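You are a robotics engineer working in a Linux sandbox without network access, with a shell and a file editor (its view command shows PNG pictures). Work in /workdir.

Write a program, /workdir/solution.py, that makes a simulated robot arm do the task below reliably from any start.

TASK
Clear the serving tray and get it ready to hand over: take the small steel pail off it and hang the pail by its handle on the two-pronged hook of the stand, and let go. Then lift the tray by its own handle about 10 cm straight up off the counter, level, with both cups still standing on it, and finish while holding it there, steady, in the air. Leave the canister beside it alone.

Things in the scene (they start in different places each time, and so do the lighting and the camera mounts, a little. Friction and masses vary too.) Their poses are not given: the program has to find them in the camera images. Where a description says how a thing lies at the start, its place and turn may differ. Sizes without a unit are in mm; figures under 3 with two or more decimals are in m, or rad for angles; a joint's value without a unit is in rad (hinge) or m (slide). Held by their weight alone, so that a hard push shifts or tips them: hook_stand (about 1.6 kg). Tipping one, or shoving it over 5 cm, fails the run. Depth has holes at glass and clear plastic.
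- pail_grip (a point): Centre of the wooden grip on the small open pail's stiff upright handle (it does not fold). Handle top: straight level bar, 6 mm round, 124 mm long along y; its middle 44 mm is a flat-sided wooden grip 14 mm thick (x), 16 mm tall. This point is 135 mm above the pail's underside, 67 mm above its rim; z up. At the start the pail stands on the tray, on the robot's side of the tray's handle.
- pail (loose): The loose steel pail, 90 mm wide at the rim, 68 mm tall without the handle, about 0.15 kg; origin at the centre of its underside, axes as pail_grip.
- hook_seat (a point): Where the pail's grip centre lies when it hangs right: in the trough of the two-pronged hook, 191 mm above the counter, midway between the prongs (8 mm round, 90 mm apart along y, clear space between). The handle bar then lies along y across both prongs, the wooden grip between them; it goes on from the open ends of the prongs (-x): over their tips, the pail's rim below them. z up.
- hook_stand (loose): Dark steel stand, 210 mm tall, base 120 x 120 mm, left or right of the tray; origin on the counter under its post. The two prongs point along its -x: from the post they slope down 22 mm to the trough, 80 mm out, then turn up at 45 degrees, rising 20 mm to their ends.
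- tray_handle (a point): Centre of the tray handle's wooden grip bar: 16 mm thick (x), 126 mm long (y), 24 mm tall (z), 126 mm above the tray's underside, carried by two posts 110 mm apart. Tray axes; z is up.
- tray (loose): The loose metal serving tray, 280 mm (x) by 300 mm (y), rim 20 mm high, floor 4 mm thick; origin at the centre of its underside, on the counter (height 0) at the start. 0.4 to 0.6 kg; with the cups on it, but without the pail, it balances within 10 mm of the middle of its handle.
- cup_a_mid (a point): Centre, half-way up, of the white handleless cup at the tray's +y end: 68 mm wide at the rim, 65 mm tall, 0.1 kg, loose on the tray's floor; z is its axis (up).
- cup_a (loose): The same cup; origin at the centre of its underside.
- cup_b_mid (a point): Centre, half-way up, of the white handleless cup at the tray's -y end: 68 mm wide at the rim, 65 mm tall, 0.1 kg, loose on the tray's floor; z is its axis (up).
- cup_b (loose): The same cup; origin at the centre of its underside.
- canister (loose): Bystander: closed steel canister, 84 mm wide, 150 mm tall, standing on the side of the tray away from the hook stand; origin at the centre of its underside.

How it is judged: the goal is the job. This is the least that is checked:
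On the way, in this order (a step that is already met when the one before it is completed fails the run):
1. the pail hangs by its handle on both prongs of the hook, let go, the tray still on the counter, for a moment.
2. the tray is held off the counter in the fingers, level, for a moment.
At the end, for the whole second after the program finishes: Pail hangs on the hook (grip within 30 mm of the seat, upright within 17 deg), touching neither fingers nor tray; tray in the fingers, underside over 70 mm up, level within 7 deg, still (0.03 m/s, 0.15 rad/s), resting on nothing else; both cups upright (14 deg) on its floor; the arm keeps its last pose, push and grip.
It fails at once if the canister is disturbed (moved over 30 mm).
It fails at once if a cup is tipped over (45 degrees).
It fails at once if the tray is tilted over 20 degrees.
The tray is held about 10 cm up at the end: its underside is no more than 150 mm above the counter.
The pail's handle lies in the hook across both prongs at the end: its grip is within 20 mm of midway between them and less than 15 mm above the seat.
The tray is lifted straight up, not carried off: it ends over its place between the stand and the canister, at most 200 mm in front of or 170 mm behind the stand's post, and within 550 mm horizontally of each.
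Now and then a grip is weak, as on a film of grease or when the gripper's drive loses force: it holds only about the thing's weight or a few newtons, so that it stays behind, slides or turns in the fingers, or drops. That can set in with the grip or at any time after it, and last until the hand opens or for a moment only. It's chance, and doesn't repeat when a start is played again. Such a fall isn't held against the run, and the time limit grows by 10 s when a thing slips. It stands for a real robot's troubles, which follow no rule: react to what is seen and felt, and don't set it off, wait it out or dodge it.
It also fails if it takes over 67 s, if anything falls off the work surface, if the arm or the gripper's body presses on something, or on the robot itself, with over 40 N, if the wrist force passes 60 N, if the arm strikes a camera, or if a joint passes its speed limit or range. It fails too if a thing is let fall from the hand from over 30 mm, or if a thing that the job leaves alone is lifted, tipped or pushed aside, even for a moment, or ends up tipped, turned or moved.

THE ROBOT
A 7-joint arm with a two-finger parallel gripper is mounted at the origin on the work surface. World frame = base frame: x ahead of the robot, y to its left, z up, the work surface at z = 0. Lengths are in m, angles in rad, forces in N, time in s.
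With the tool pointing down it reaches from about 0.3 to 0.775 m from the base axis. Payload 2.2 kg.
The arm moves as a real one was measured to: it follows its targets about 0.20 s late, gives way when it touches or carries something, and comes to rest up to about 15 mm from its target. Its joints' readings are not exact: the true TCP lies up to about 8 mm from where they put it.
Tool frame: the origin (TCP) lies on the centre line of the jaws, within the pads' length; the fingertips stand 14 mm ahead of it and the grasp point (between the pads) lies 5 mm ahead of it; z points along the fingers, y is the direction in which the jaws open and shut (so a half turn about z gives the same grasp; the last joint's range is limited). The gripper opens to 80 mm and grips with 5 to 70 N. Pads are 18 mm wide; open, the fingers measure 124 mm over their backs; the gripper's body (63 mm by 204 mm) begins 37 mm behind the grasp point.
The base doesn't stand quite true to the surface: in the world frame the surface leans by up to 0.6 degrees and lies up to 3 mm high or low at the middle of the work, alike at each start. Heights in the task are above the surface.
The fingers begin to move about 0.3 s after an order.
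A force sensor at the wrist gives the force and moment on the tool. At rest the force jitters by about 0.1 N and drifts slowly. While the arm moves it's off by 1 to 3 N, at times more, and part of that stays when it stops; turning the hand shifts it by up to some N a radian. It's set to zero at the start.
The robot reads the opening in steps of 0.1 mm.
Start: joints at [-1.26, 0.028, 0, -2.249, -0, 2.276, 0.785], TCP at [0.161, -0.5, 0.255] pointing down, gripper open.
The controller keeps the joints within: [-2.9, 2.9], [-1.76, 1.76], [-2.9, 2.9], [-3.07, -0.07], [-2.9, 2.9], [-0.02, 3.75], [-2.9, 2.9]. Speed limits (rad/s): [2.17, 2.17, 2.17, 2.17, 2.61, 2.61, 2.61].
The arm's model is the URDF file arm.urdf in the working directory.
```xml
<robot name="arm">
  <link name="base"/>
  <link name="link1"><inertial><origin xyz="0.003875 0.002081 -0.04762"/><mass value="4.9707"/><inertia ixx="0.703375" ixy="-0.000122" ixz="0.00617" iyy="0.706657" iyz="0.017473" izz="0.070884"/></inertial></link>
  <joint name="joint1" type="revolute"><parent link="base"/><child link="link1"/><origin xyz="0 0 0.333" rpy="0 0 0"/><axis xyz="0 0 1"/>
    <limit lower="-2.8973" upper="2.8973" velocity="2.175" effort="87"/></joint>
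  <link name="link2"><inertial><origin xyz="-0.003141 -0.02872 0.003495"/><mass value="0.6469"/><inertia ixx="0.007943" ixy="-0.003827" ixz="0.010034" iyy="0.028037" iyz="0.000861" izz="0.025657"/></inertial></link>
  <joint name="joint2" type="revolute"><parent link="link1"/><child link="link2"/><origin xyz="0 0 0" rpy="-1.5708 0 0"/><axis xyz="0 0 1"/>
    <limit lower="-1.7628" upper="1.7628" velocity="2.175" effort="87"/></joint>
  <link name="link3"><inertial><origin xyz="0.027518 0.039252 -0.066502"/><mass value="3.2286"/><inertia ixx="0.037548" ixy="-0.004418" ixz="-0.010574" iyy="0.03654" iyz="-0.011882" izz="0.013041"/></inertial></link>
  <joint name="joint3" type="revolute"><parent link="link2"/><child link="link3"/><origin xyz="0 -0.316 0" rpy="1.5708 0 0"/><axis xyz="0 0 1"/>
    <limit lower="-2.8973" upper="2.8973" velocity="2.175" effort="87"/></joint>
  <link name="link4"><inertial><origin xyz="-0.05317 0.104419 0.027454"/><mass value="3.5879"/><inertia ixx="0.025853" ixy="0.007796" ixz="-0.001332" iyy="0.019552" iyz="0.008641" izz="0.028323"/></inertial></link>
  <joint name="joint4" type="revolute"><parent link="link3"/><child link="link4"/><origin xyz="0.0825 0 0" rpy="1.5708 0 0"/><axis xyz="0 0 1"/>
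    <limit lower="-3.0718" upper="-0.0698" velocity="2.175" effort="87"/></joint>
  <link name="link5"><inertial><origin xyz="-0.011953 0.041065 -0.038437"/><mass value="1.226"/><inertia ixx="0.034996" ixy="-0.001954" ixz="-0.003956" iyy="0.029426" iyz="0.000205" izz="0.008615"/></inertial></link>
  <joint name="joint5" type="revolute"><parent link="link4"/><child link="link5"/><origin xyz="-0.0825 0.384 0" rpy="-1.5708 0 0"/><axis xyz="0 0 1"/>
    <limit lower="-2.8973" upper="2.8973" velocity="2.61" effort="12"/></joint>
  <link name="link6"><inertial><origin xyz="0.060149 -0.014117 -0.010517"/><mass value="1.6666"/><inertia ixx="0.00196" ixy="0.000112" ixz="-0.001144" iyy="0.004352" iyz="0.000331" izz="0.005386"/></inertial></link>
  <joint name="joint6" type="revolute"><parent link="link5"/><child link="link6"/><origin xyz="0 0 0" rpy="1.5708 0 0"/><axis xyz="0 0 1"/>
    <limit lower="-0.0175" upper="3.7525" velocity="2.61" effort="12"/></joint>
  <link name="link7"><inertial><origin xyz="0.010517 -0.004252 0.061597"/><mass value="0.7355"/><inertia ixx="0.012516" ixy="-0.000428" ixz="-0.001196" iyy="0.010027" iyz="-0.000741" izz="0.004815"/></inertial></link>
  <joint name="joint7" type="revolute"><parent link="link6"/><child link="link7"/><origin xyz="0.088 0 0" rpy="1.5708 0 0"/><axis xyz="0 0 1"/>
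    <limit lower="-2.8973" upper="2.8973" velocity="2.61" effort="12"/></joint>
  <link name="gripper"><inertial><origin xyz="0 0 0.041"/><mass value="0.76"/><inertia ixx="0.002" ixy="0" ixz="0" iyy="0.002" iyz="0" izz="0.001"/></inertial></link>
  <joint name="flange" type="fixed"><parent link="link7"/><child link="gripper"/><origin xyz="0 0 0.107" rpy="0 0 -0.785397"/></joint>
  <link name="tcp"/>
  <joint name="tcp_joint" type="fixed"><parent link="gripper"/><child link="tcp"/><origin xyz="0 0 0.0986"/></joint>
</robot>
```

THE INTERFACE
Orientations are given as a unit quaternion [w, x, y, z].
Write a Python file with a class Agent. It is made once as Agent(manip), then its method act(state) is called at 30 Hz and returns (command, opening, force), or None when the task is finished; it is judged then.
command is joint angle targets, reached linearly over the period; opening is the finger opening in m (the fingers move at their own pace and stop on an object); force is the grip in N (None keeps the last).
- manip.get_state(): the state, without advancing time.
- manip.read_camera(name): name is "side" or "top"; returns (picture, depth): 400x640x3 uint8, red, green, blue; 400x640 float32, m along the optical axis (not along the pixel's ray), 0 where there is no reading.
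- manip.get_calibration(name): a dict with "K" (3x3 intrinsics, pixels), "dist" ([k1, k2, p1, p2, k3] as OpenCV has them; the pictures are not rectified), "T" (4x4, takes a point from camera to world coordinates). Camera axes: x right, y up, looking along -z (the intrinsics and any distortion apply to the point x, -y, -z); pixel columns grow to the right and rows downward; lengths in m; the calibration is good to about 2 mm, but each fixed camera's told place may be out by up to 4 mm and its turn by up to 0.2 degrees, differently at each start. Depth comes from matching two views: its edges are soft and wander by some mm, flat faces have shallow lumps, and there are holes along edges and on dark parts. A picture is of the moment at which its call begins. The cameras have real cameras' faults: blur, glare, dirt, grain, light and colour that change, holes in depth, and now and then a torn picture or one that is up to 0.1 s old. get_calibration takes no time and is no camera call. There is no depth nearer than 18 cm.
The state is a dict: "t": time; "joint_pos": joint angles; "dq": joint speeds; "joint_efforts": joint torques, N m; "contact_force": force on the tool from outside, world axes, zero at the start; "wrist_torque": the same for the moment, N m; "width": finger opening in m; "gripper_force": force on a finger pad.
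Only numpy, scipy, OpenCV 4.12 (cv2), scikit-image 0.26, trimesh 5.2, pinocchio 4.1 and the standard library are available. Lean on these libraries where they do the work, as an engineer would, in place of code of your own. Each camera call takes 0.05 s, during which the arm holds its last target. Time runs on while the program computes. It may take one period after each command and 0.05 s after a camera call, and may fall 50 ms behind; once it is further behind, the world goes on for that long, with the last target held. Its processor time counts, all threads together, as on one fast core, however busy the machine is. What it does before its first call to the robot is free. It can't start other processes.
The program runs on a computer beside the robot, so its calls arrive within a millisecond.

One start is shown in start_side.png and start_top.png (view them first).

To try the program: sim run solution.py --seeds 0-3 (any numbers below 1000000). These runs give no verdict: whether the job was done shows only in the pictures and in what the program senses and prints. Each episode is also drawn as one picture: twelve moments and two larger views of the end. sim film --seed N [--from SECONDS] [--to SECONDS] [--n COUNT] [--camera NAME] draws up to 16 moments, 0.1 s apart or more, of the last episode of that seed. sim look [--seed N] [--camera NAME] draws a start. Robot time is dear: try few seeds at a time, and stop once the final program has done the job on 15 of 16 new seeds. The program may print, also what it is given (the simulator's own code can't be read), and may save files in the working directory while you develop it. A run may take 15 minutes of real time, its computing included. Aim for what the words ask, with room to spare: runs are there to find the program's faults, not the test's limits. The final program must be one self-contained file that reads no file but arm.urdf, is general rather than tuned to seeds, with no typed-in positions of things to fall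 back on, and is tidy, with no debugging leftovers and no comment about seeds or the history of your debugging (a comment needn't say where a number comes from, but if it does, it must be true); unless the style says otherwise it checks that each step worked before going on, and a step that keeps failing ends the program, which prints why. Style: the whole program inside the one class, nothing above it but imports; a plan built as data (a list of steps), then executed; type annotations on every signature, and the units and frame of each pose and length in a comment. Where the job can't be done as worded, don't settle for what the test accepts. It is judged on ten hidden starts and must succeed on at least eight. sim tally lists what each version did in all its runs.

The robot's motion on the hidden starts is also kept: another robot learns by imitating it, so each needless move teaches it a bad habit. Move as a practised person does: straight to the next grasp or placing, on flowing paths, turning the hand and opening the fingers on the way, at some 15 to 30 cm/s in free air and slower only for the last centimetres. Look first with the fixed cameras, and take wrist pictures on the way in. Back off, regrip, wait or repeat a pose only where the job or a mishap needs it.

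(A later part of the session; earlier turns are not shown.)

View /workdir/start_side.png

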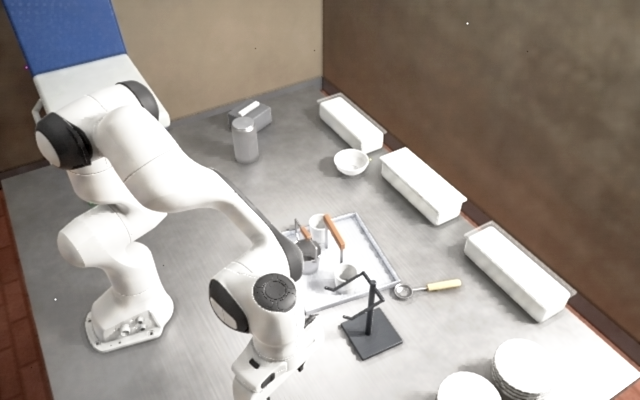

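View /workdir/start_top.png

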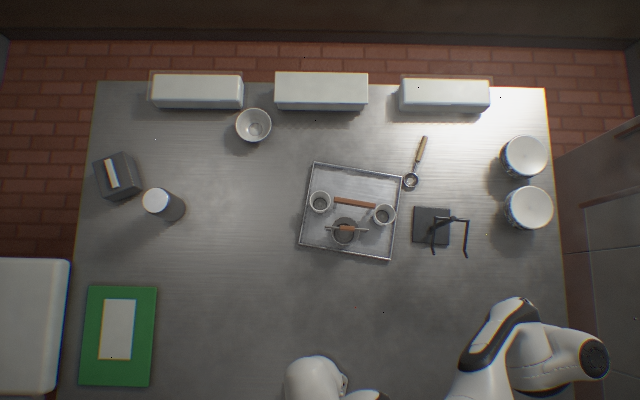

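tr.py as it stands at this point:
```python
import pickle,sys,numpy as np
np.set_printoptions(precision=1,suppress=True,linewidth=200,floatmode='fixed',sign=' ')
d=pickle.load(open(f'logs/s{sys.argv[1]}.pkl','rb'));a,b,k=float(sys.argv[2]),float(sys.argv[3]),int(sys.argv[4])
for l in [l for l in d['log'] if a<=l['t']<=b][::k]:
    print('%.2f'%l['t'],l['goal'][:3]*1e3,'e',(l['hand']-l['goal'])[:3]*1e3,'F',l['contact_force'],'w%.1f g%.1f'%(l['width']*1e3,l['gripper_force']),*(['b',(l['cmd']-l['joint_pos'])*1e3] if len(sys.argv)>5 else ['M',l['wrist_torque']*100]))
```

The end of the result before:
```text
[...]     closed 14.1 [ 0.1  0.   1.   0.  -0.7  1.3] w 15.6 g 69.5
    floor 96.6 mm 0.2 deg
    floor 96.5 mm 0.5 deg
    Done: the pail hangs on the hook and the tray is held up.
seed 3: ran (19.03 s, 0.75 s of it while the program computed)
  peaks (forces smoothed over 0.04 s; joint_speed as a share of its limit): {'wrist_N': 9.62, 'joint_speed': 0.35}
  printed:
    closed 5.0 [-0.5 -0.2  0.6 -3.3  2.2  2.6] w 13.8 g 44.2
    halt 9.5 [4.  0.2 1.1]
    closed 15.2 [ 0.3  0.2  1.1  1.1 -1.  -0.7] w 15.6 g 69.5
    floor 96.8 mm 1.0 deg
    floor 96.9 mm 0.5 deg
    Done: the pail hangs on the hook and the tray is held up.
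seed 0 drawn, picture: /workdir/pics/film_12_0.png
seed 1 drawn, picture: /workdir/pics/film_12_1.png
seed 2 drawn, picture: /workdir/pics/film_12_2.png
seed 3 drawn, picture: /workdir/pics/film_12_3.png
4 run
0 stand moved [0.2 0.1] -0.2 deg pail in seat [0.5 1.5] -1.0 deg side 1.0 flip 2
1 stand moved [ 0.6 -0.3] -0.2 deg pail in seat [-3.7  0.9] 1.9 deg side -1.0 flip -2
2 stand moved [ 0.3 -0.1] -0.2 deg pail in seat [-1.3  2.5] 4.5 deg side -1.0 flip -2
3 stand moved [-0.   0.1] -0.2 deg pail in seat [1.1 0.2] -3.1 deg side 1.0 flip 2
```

View /workdir/pics/z1.png

```bash
cd /workdir; python tr.py 2 3.4 17 4
```

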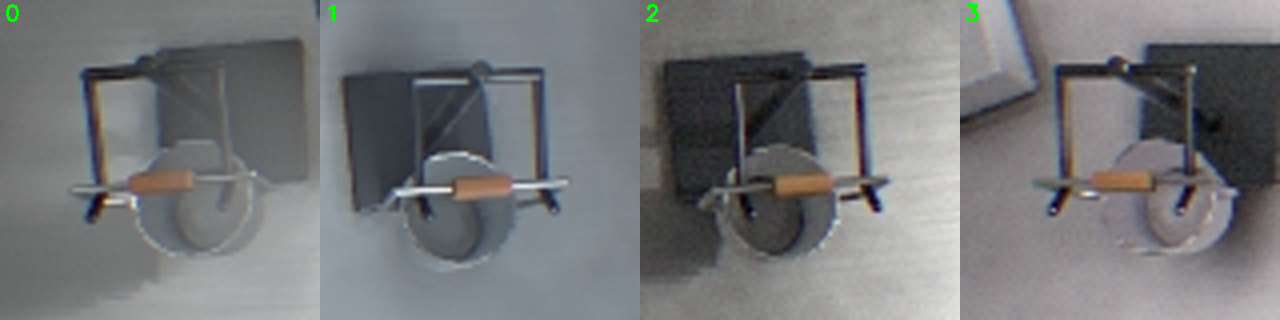

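```text
3.42 [ 477.2   12.0  209.7] e [-13.9 -21.3  30.0] F [-0.2  0.3  1.3] w46.1 g0.0 M [ 11.8 -11.4  -0.0]
3.56 [ 477.5   12.5  185.0] e [-10.3  -6.7  36.8] F [ 0.4  1.1  0.6] w46.1 g0.0 M [10.6 -3.7  0.3]
3.69 [ 477.5   12.5  165.9] e [-9.8 -3.3 26.9] F [-1.1 -1.2 -0.2] w46.1 g0.0 M [-1.1 -2.1  2.7]
3.83 [ 477.5   12.5  153.3] e [-5.3 -2.0 18.1] F [-0.3 -0.6 -0.4] w46.1 g0.0 M [-3.5 -8.7  1.8]
3.96 [ 477.5   12.5  144.2] e [-3.6  0.7 15.1] F [-0.2 -0.3 -0.3] w46.1 g0.0 M [ 2.9 -5.3 -0.5]
4.09 [ 477.5   12.5  139.5] e [-1.8  1.2 12.0] F [-0.0 -0.7 -0.0] w46.1 g0.0 M [ 1.9 -5.2 -0.1]
4.22 [ 477.5   12.5  138.7] e [-0.7 -1.2  4.7] F [-0.4 -0.5 -0.1] w46.1 g0.0 M [-1.3 -6.6  1.5]
4.36 [ 477.5   12.5  138.7] e [-1.7 -2.2 -0.2] F [-0.5 -0.8 -0.8] w46.1 g0.0 M [-2.0 -4.2  1.4]
4.49 [ 477.5   12.5  138.7] e [-1.3 -1.2  0.0] F [-0.5 -0.3  0.3] w46.1 g0.0 M [-0.5 -4.9  1.2]
4.62 [ 477.5   12.5  138.7] e [-0.7  0.1  0.3] F [-0.3 -0.5  0.2] w46.1 g0.0 M [ 1.5 -4.1  1.1]
4.76 [ 477.5   12.5  138.7] e [-0.7  0.1  0.3] F [-0.3 -0.6  0.1] w46.1 g0.0 M [-0.4 -3.3 -0.2]
4.89 [ 477.5   12.5  138.7] e [-0.7 -0.4  0.3] F [-0.3 -0.8  0.1] w42.6 g0.0 M [-1.2 -3.5  1.0]
5.03 [ 477.5   12.5  138.7] e [-0.7 -0.4  0.3] F [-0.2 -0.7  0.1] w30.3 g0.0 M [ 1.3 -1.9  1.0]
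5.16 [ 477.5   12.5  138.7] e [-0.7 -0.4  0.3] F [-0.4 -0.6  0.2] w17.0 g0.0 M [-2.6 -3.2 -1.4]
5.29 [ 477.5   12.5  138.8] e [-0.3 -0.4  0.4] F [-0.8 -0.7  0.3] w13.7 g45.0 M [-2.4 -0.7  1.8]
5.42 [ 477.5   12.5  140.7] e [-0.2 -0.4 -1.4] F [-0.2 -0.7  0.4] w13.9 g23.9 M [ -5.9 -17.9   2.0]
5.56 [ 477.5   12.5  148.4] e [ 0.1 -0.3 -8.7] F [-0.9 -0.5 -1.4] w13.9 g21.1 M [-1.6 -0.4  1.4]
5.69 [ 477.5   12.5  165.3] e [  1.4   0.6 -22.6] F [-0.3 -0.5 -2.5] w13.9 g21.0 M [ 0.3 -2.1 -1.0]
5.83 [ 477.5   12.5  189.6] e [  4.3   1.3 -35.4] F [-0.3 -0.4 -2.7] w13.9 g21.0 M [ 0.8 -6.2  1.6]
5.96 [ 476.7   10.6  214.7] e [  6.7   2.6 -39.1] F [-1.1 -0.1 -2.5] w13.9 g21.0 M [ 0.6 -6.3  0.1]
6.09 [471.5  -3.0 231.0] e [ 10.8  14.1 -30.0] F [-1.1 -0.3 -1.0] w13.9 g21.0 M [ 8.7 -7.5  1.0]
6.22 [460.5 -31.8 235.7] e [ 13.7  33.8 -16.6] F [-0.5  0.3 -0.4] w13.9 g21.0 M [11.7 -5.7 -0.1]
6.36 [447.3 -66.4 235.9] e [ 17.9  49.1 -10.1] F [-1.1  1.8 -1.9] w13.9 g21.0 M [ 13.3 -10.0   0.3]
6.49 [ 434.5 -101.4  235.9] e [24.2 52.5 -4.1] F [ 0.7  0.1 -0.7] w13.9 g21.0 M [  5.3 -10.7   1.3]
6.62 [ 425.0 -137.1  235.9] e [22.0 52.3 -0.6] F [-0.5 -2.1 -1.2] w13.9 g21.0 M [ -6.7 -10.0   1.6]
6.76 [ 420.1 -173.9  235.9] e [13.5 56.2 -1.0] F [ 0.6 -0.2 -1.5] w13.9 g21.0 M [-2.7  4.6  1.3]
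6.89 [ 417.3 -210.4  235.9] e [ 6.4 59.8 -1.4] F [-0.1 -0.5 -0.4] w13.9 g21.0 M [ 1.6  1.5  2.0]
7.03 [ 416.8 -239.7  235.9] e [-1.2 54.4 -0.5] F [-0.3  0.4 -1.8] w13.9 g21.0 M [-0.7  4.1 -1.9]
7.16 [ 420.5 -256.0  235.9] e [-7.9 36.8  1.0] F [ 0.4 -1.3 -0.4] w13.9 g21.0 M [-6.9  0.5  1.2]
7.29 [ 427.1 -264.1  235.9] e [-13.1  19.4   0.2] F [-1.0 -2.3 -0.6] w13.9 g21.0 M [-14.3   2.8   1.6]
7.42 [ 435.9 -268.0  235.9] e [-16.1  11.2  -2.1] F [-0.7 -1.9 -1.9] w13.9 g21.0 M [-8.7 -1.8  1.3]
7.56 [ 446.2 -269.0  235.9] e [-18.4   6.4  -2.2] F [ 0.1 -0.6 -1.4] w13.9 g21.0 M [ 1.0 -1.8  1.5]
7.69 [ 456.8 -269.4  235.8] e [-20.6   2.3  -0.4] F [-0.6 -0.9 -1.7] w13.8 g21.0 M [-2.6 -1.4  0.4]
7.83 [ 467.1 -269.8  234.7] e [-20.7   1.4   1.5] F [-1.2 -1.4 -0.9] w13.8 g21.0 M [-1.0 -3.3  1.1]
7.96 [ 476.6 -270.2  230.9] e [-18.1   3.2   4.1] F [-0.7 -0.4 -1.2] w13.8 g21.0 M [ 2.1 -4.2  0.3]
8.09 [ 484.8 -270.5  224.8] e [-14.1   2.8   9.2] F [-0.3  0.0 -0.3] w13.8 g21.0 M [ 2.5 -7.0  1.2]
8.22 [ 489.9 -270.7  216.9] e [-9.6  0.9 14.6] F [-0.2 -0.8 -0.8] w13.8 g21.0 M [ 0.2 -6.4  1.3]
8.36 [ 491.3 -270.7  208.8] e [-5.4  0.0 15.0] F [-0.0 -0.6 -0.8] w13.8 g21.0 M [ -1.2 -12.6  -0.9]
8.49 [ 491.3 -270.7  203.0] e [-5.8  0.9  6.4] F [ 0.3 -1.2 -2.1] w13.8 g21.0 M [ 2.5 -2.0 -0.6]
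8.62 [ 491.3 -270.7  198.8] e [-4.7  0.2 -0.8] F [-0.3 -0.8 -2.9] w13.8 g21.0 M [-2.7 -4.1  2.2]
8.76 [ 491.3 -270.7  194.8] e [-2.0 -0.4  2.6] F [ 0.2 -0.6 -1.8] w13.8 g21.0 M [-1.4 -7.5  0.8]
8.89 [ 491.3 -270.7  190.8] e [-0.7  0.3  7.0] F [-0.2 -0.3 -1.2] w13.8 g21.0 M [ 1.0 -5.8 -0.5]
9.03 [ 490.7 -270.5  196.9] e [-0.0 -0.3 -0.3] F [-1.8 -0.1  1.9] w13.9 g21.0 M [ 12.7  26.8   2.0]
9.16 [ 490.7 -270.5  196.9] e [ 0.2 -1.1 -0.6] F [-0.2 -0.7 -1.8] w13.9 g21.0 M [ 1.8 -1.4  2.0]
9.29 [ 490.7 -270.5  196.9] e [ 1.3 -1.4  0.4] F [-0.0 -0.6 -1.5] w13.9 g21.0 M [ 0.9 -5.7  1.1]
9.43 [ 490.7 -270.5  196.9] e [ 1.6 -1.5  1.1] F [-0.3 -0.4  0.1] w23.1 g0.0 M [ 0.9 -2.7  2.3]
9.56 [ 490.7 -270.5  198.3] e [ 1.7 -1.5 -0.0] F [-0.3 -0.6 -0.0] w36.1 g0.0 M [ 0.4 -0.9 -0.3]
9.69 [ 490.7 -270.5  208.5] e [ 1.8 -1.6 -8.7] F [-0.2 -0.7 -1.0] w45.1 g0.0 M [ 2.4  2.3  1.6]
9.82 [ 490.7 -270.3  230.3] e [  3.6  -2.8 -21.1] F [ 0.2 -1.2 -1.1] w45.9 g0.0 M [-0.2 -2.8  1.8]
9.96 [ 492.3 -264.4  251.9] e [  2.3  -8.6 -27.3] F [-0.3 -1.6 -0.2] w45.9 g0.0 M [-4.2 -1.7  0.0]
10.09 [ 497.9 -243.1  260.7] e [ -2.4 -24.3 -17.1] F [ 0.5 -1.9  1.1] w46.1 g0.0 M [-7.8 -6.1  0.1]
10.22 [ 506.8 -209.5  259.3] e [-10.7 -41.7  -4.3] F [-1.6 -1.6  0.4] w46.1 g0.0 M [-0.2 18.8  1.4]
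10.36 [ 516.3 -173.5  256.0] e [-11.0 -53.3   2.8] F [-0.2 -2.2  0.6] w46.1 g0.0 M [-9.8 -3.3  1.3]
10.49 [ 525.8 -137.6  252.7] e [-10.1 -55.4   6.0] F [-0.3 -0.6  0.5] w46.1 g0.0 M [-1.8 -8.0  1.3]
10.62 [ 535.3 -101.6  249.3] e [-13.3 -54.7   3.1] F [-0.1 -0.1 -1.2] w46.1 g0.0 M [ 1.5 -2.3  0.7]
10.76 [544.8 -65.7 246.0] e [-12.9 -56.7   4.3] F [-0.0  0.2 -0.5] w46.1 g0.0 M [-2.6 -2.8  0.4]
10.89 [553.9 -31.4 241.6] e [-11.9 -56.1  11.0] F [-0.7 -0.7  1.9] w46.1 g0.0 M [-1.1 -5.7  1.6]
11.03 [559.9  -8.5 229.8] e [-12.1 -43.0  20.2] F [-0.8 -0.0  1.0] w46.1 g0.0 M [ 3.6  0.5  0.8]
11.16 [561.8  -1.4 207.7] e [ -8.1 -19.9  32.5] F [ 0.7  1.1  2.1] w46.1 g0.0 M [ 12.8 -20.0  -1.5]
11.29 [561.9  -1.0 181.7] e [-7.7 -4.0 35.5] F [-1.1  1.3  0.4] w46.1 g0.0 M [14.3 -1.0  0.7]
11.43 [561.9  -1.0 159.6] e [-4.4 -2.1 32.0] F [ 0.5  0.3 -0.1] w46.1 g0.0 M [-0.7 -7.8  0.8]
11.56 [561.9  -1.0 144.8] e [-2.0 -2.1 26.2] F [ 0.2 -1.0 -0.3] w46.1 g0.0 M [-5.9 -6.9  1.2]
11.69 [561.9  -1.0 134.3] e [-0.9  1.0 21.0] F [-0.5 -0.3 -0.7] w46.1 g0.0 M [ 1.6 -3.8  2.8]
11.82 [561.9  -1.0 127.6] e [  0.1   1.5  15.7] F [-0.3 -0.7  0.2] w46.1 g0.0 M [ 2.3 -2.3 -0.9]
11.96 [561.9  -1.0 125.5] e [ 0.5 -1.2  7.6] F [-0.2 -0.5  0.4] w46.1 g0.0 M [-3.5 -4.4  1.5]
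12.09 [561.9  -1.0 125.4] e [-0.1 -2.1  2.1] F [-0.6 -0.6 -1.0] w46.1 g0.0 M [-2.3  0.3  0.2]
12.22 [561.9  -1.0 125.4] e [ 0.0 -0.7  2.2] F [ 0.1 -0.9 -0.0] w46.1 g0.0 M [ 0.5 -2.8  1.9]
12.36 [561.9  -1.0 125.4] e [ 0.3  0.7  2.3] F [-0.3 -0.3  0.0] w46.1 g0.0 M [ 0.3 -4.9  0.5]
12.49 [561.9  -1.0 125.4] e [ 0.6  0.3  2.4] F [-0.1 -0.9 -0.1] w46.1 g0.0 M [ 2.1 -3.9  2.6]
12.62 [561.9  -1.0 125.4] e [ 0.6 -0.6  2.5] F [-0.3 -0.9  0.0] w46.1 g0.0 M [-2.7 -6.0  1.3]
12.76 [561.9  -1.0 125.4] e [ 0.7 -0.5  2.4] F [-0.2 -0.8  0.2] w46.1 g0.0 M [ 0.4 -5.2  2.5]
12.89 [561.9  -1.0 125.4] e [ 0.4  0.2  2.0] F [-0.5 -0.2  0.0] w46.1 g0.0 M [-1.3 -4.1  1.1]
13.03 [561.9  -1.0 125.4] e [-0.0  0.4  1.6] F [-0.4 -0.5  0.2] w46.1 g0.0 M [ 0.9 -3.7  0.3]
13.46 [561.9  -1.0 125.4] e [-0.0 -0.5  1.2] F [-0.4 -0.7  0.0] w46.1 g0.0 M [-1.1 -4.9  1.6]
13.59 [561.9  -1.0 125.4] e [-0.0 -0.3  1.2] F [-0.6 -0.8 -0.1] w46.1 g0.0 M [-0.5 -4.0  2.0]
13.72 [561.9  -1.0 125.4] e [-0.0 -0.0  1.2] F [-0.3 -0.6 -0.1] w42.6 g0.0 M [-0.4 -3.1  1.4]
13.86 [561.9  -1.0 125.4] e [-0.0 -0.0  1.2] F [-0.2 -0.7 -0.1] w30.3 g0.0 M [ 0.4 -4.9  1.1]
13.99 [561.9  -1.0 125.4] e [-0.2  0.0  1.0] F [-1.6 -0.5  1.0] w17.0 g0.5 M [  0.1  21.8   2.3]
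14.12 [561.9  -1.0 125.5] e [ 0.1  0.0  1.0] F [-1.1 -0.6 -0.1] w15.6 g69.5 M [-1.3 -8.9 -0.2]
14.26 [561.9  -1.0 126.7] e [ 0.1  0.0 -0.2] F [-1.1 -0.5  0.1] w15.6 g69.5 M [-2.8 -7.8 -1.5]
14.39 [561.9  -1.0 131.0] e [ 0.1  0.0 -4.5] F [-0.9 -0.5 -0.4] w15.6 g69.5 M [ -2.2 -13.8   1.3]
14.53 [561.9  -1.0 140.4] e [  0.1   0.0 -13.8] F [ 0.1 -0.6 -4.7] w15.6 g69.5 M [ -8.3 -38.3  -1.7]
14.66 [561.9  -1.0 155.5] e [  0.2   0.1 -28.0] F [-0.0 -0.2 -8.1] w15.6 g69.4 M [-1.4 -6.9 -0.3]
14.79 [561.9  -1.0 173.8] e [  0.4   0.6 -37.8] F [-1.3 -0.5 -9.3] w15.6 g69.4 M [ 1.2  2.8  0.5]
14.93 [561.9  -1.0 192.5] e [  3.4   0.6 -34.4] F [-1.3 -0.1 -7.7] w15.6 g69.4 M [  2.9 -13.2   1.2]
15.06 [561.9  -1.0 210.2] e [  4.1  -0.1 -27.5] F [-0.0 -1.1 -5.9] w15.6 g69.4 M [  0.1 -17.7   1.2]
15.19 [561.9  -1.0 221.9] e [  1.0  -0.6 -22.7] F [-0.5  0.2 -7.3] w15.6 g69.4 M [-0.1 -2.1 -1.0]
15.32 [561.9  -1.0 225.3] e [ -0.9  -0.6 -15.5] F [-0.9 -0.1 -6.8] w15.6 g69.4 M [ 2.6  1.2  1.8]
15.46 [561.9  -1.0 225.4] e [-1.1 -0.6 -8.9] F [-0.3 -0.4 -6.3] w15.6 g69.4 M [ 3.2 -7.4  0.7]
15.59 [561.9  -1.0 225.4] e [-1.4 -0.8 -8.5] F [-0.4 -0.5 -7.1] w15.6 g69.4 M [ 2.1 -5.7  0.0]
15.72 [561.9  -1.0 225.4] e [-1.6 -0.9 -8.3] F [-0.4 -0.5 -7.7] w15.6 g69.4 M [ 0.8 -6.6  1.0]
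15.86 [561.9  -1.0 225.4] e [-0.9 -0.5 -6.2] F [-0.3 -0.3 -7.4] w15.6 g69.4 M [ 1.8 -6.9  1.1]
15.99 [561.9  -1.0 225.4] e [-0.0 -0.3 -3.1] F [-0.2 -0.7 -7.2] w15.6 g69.4 M [  1.5 -12.1   1.8]
16.12 [561.9  -1.0 225.4] e [-0.2 -0.5 -2.0] F [-0.3 -0.5 -7.4] w15.6 g69.4 M [ 2.6 -8.7  1.3]
16.31 [561.9  -1.0 225.4] e [-0.5 -0.6 -2.2] F [-0.3 -0.5 -7.4] w15.6 g69.4 M [ 2.3 -7.7  0.4]
```

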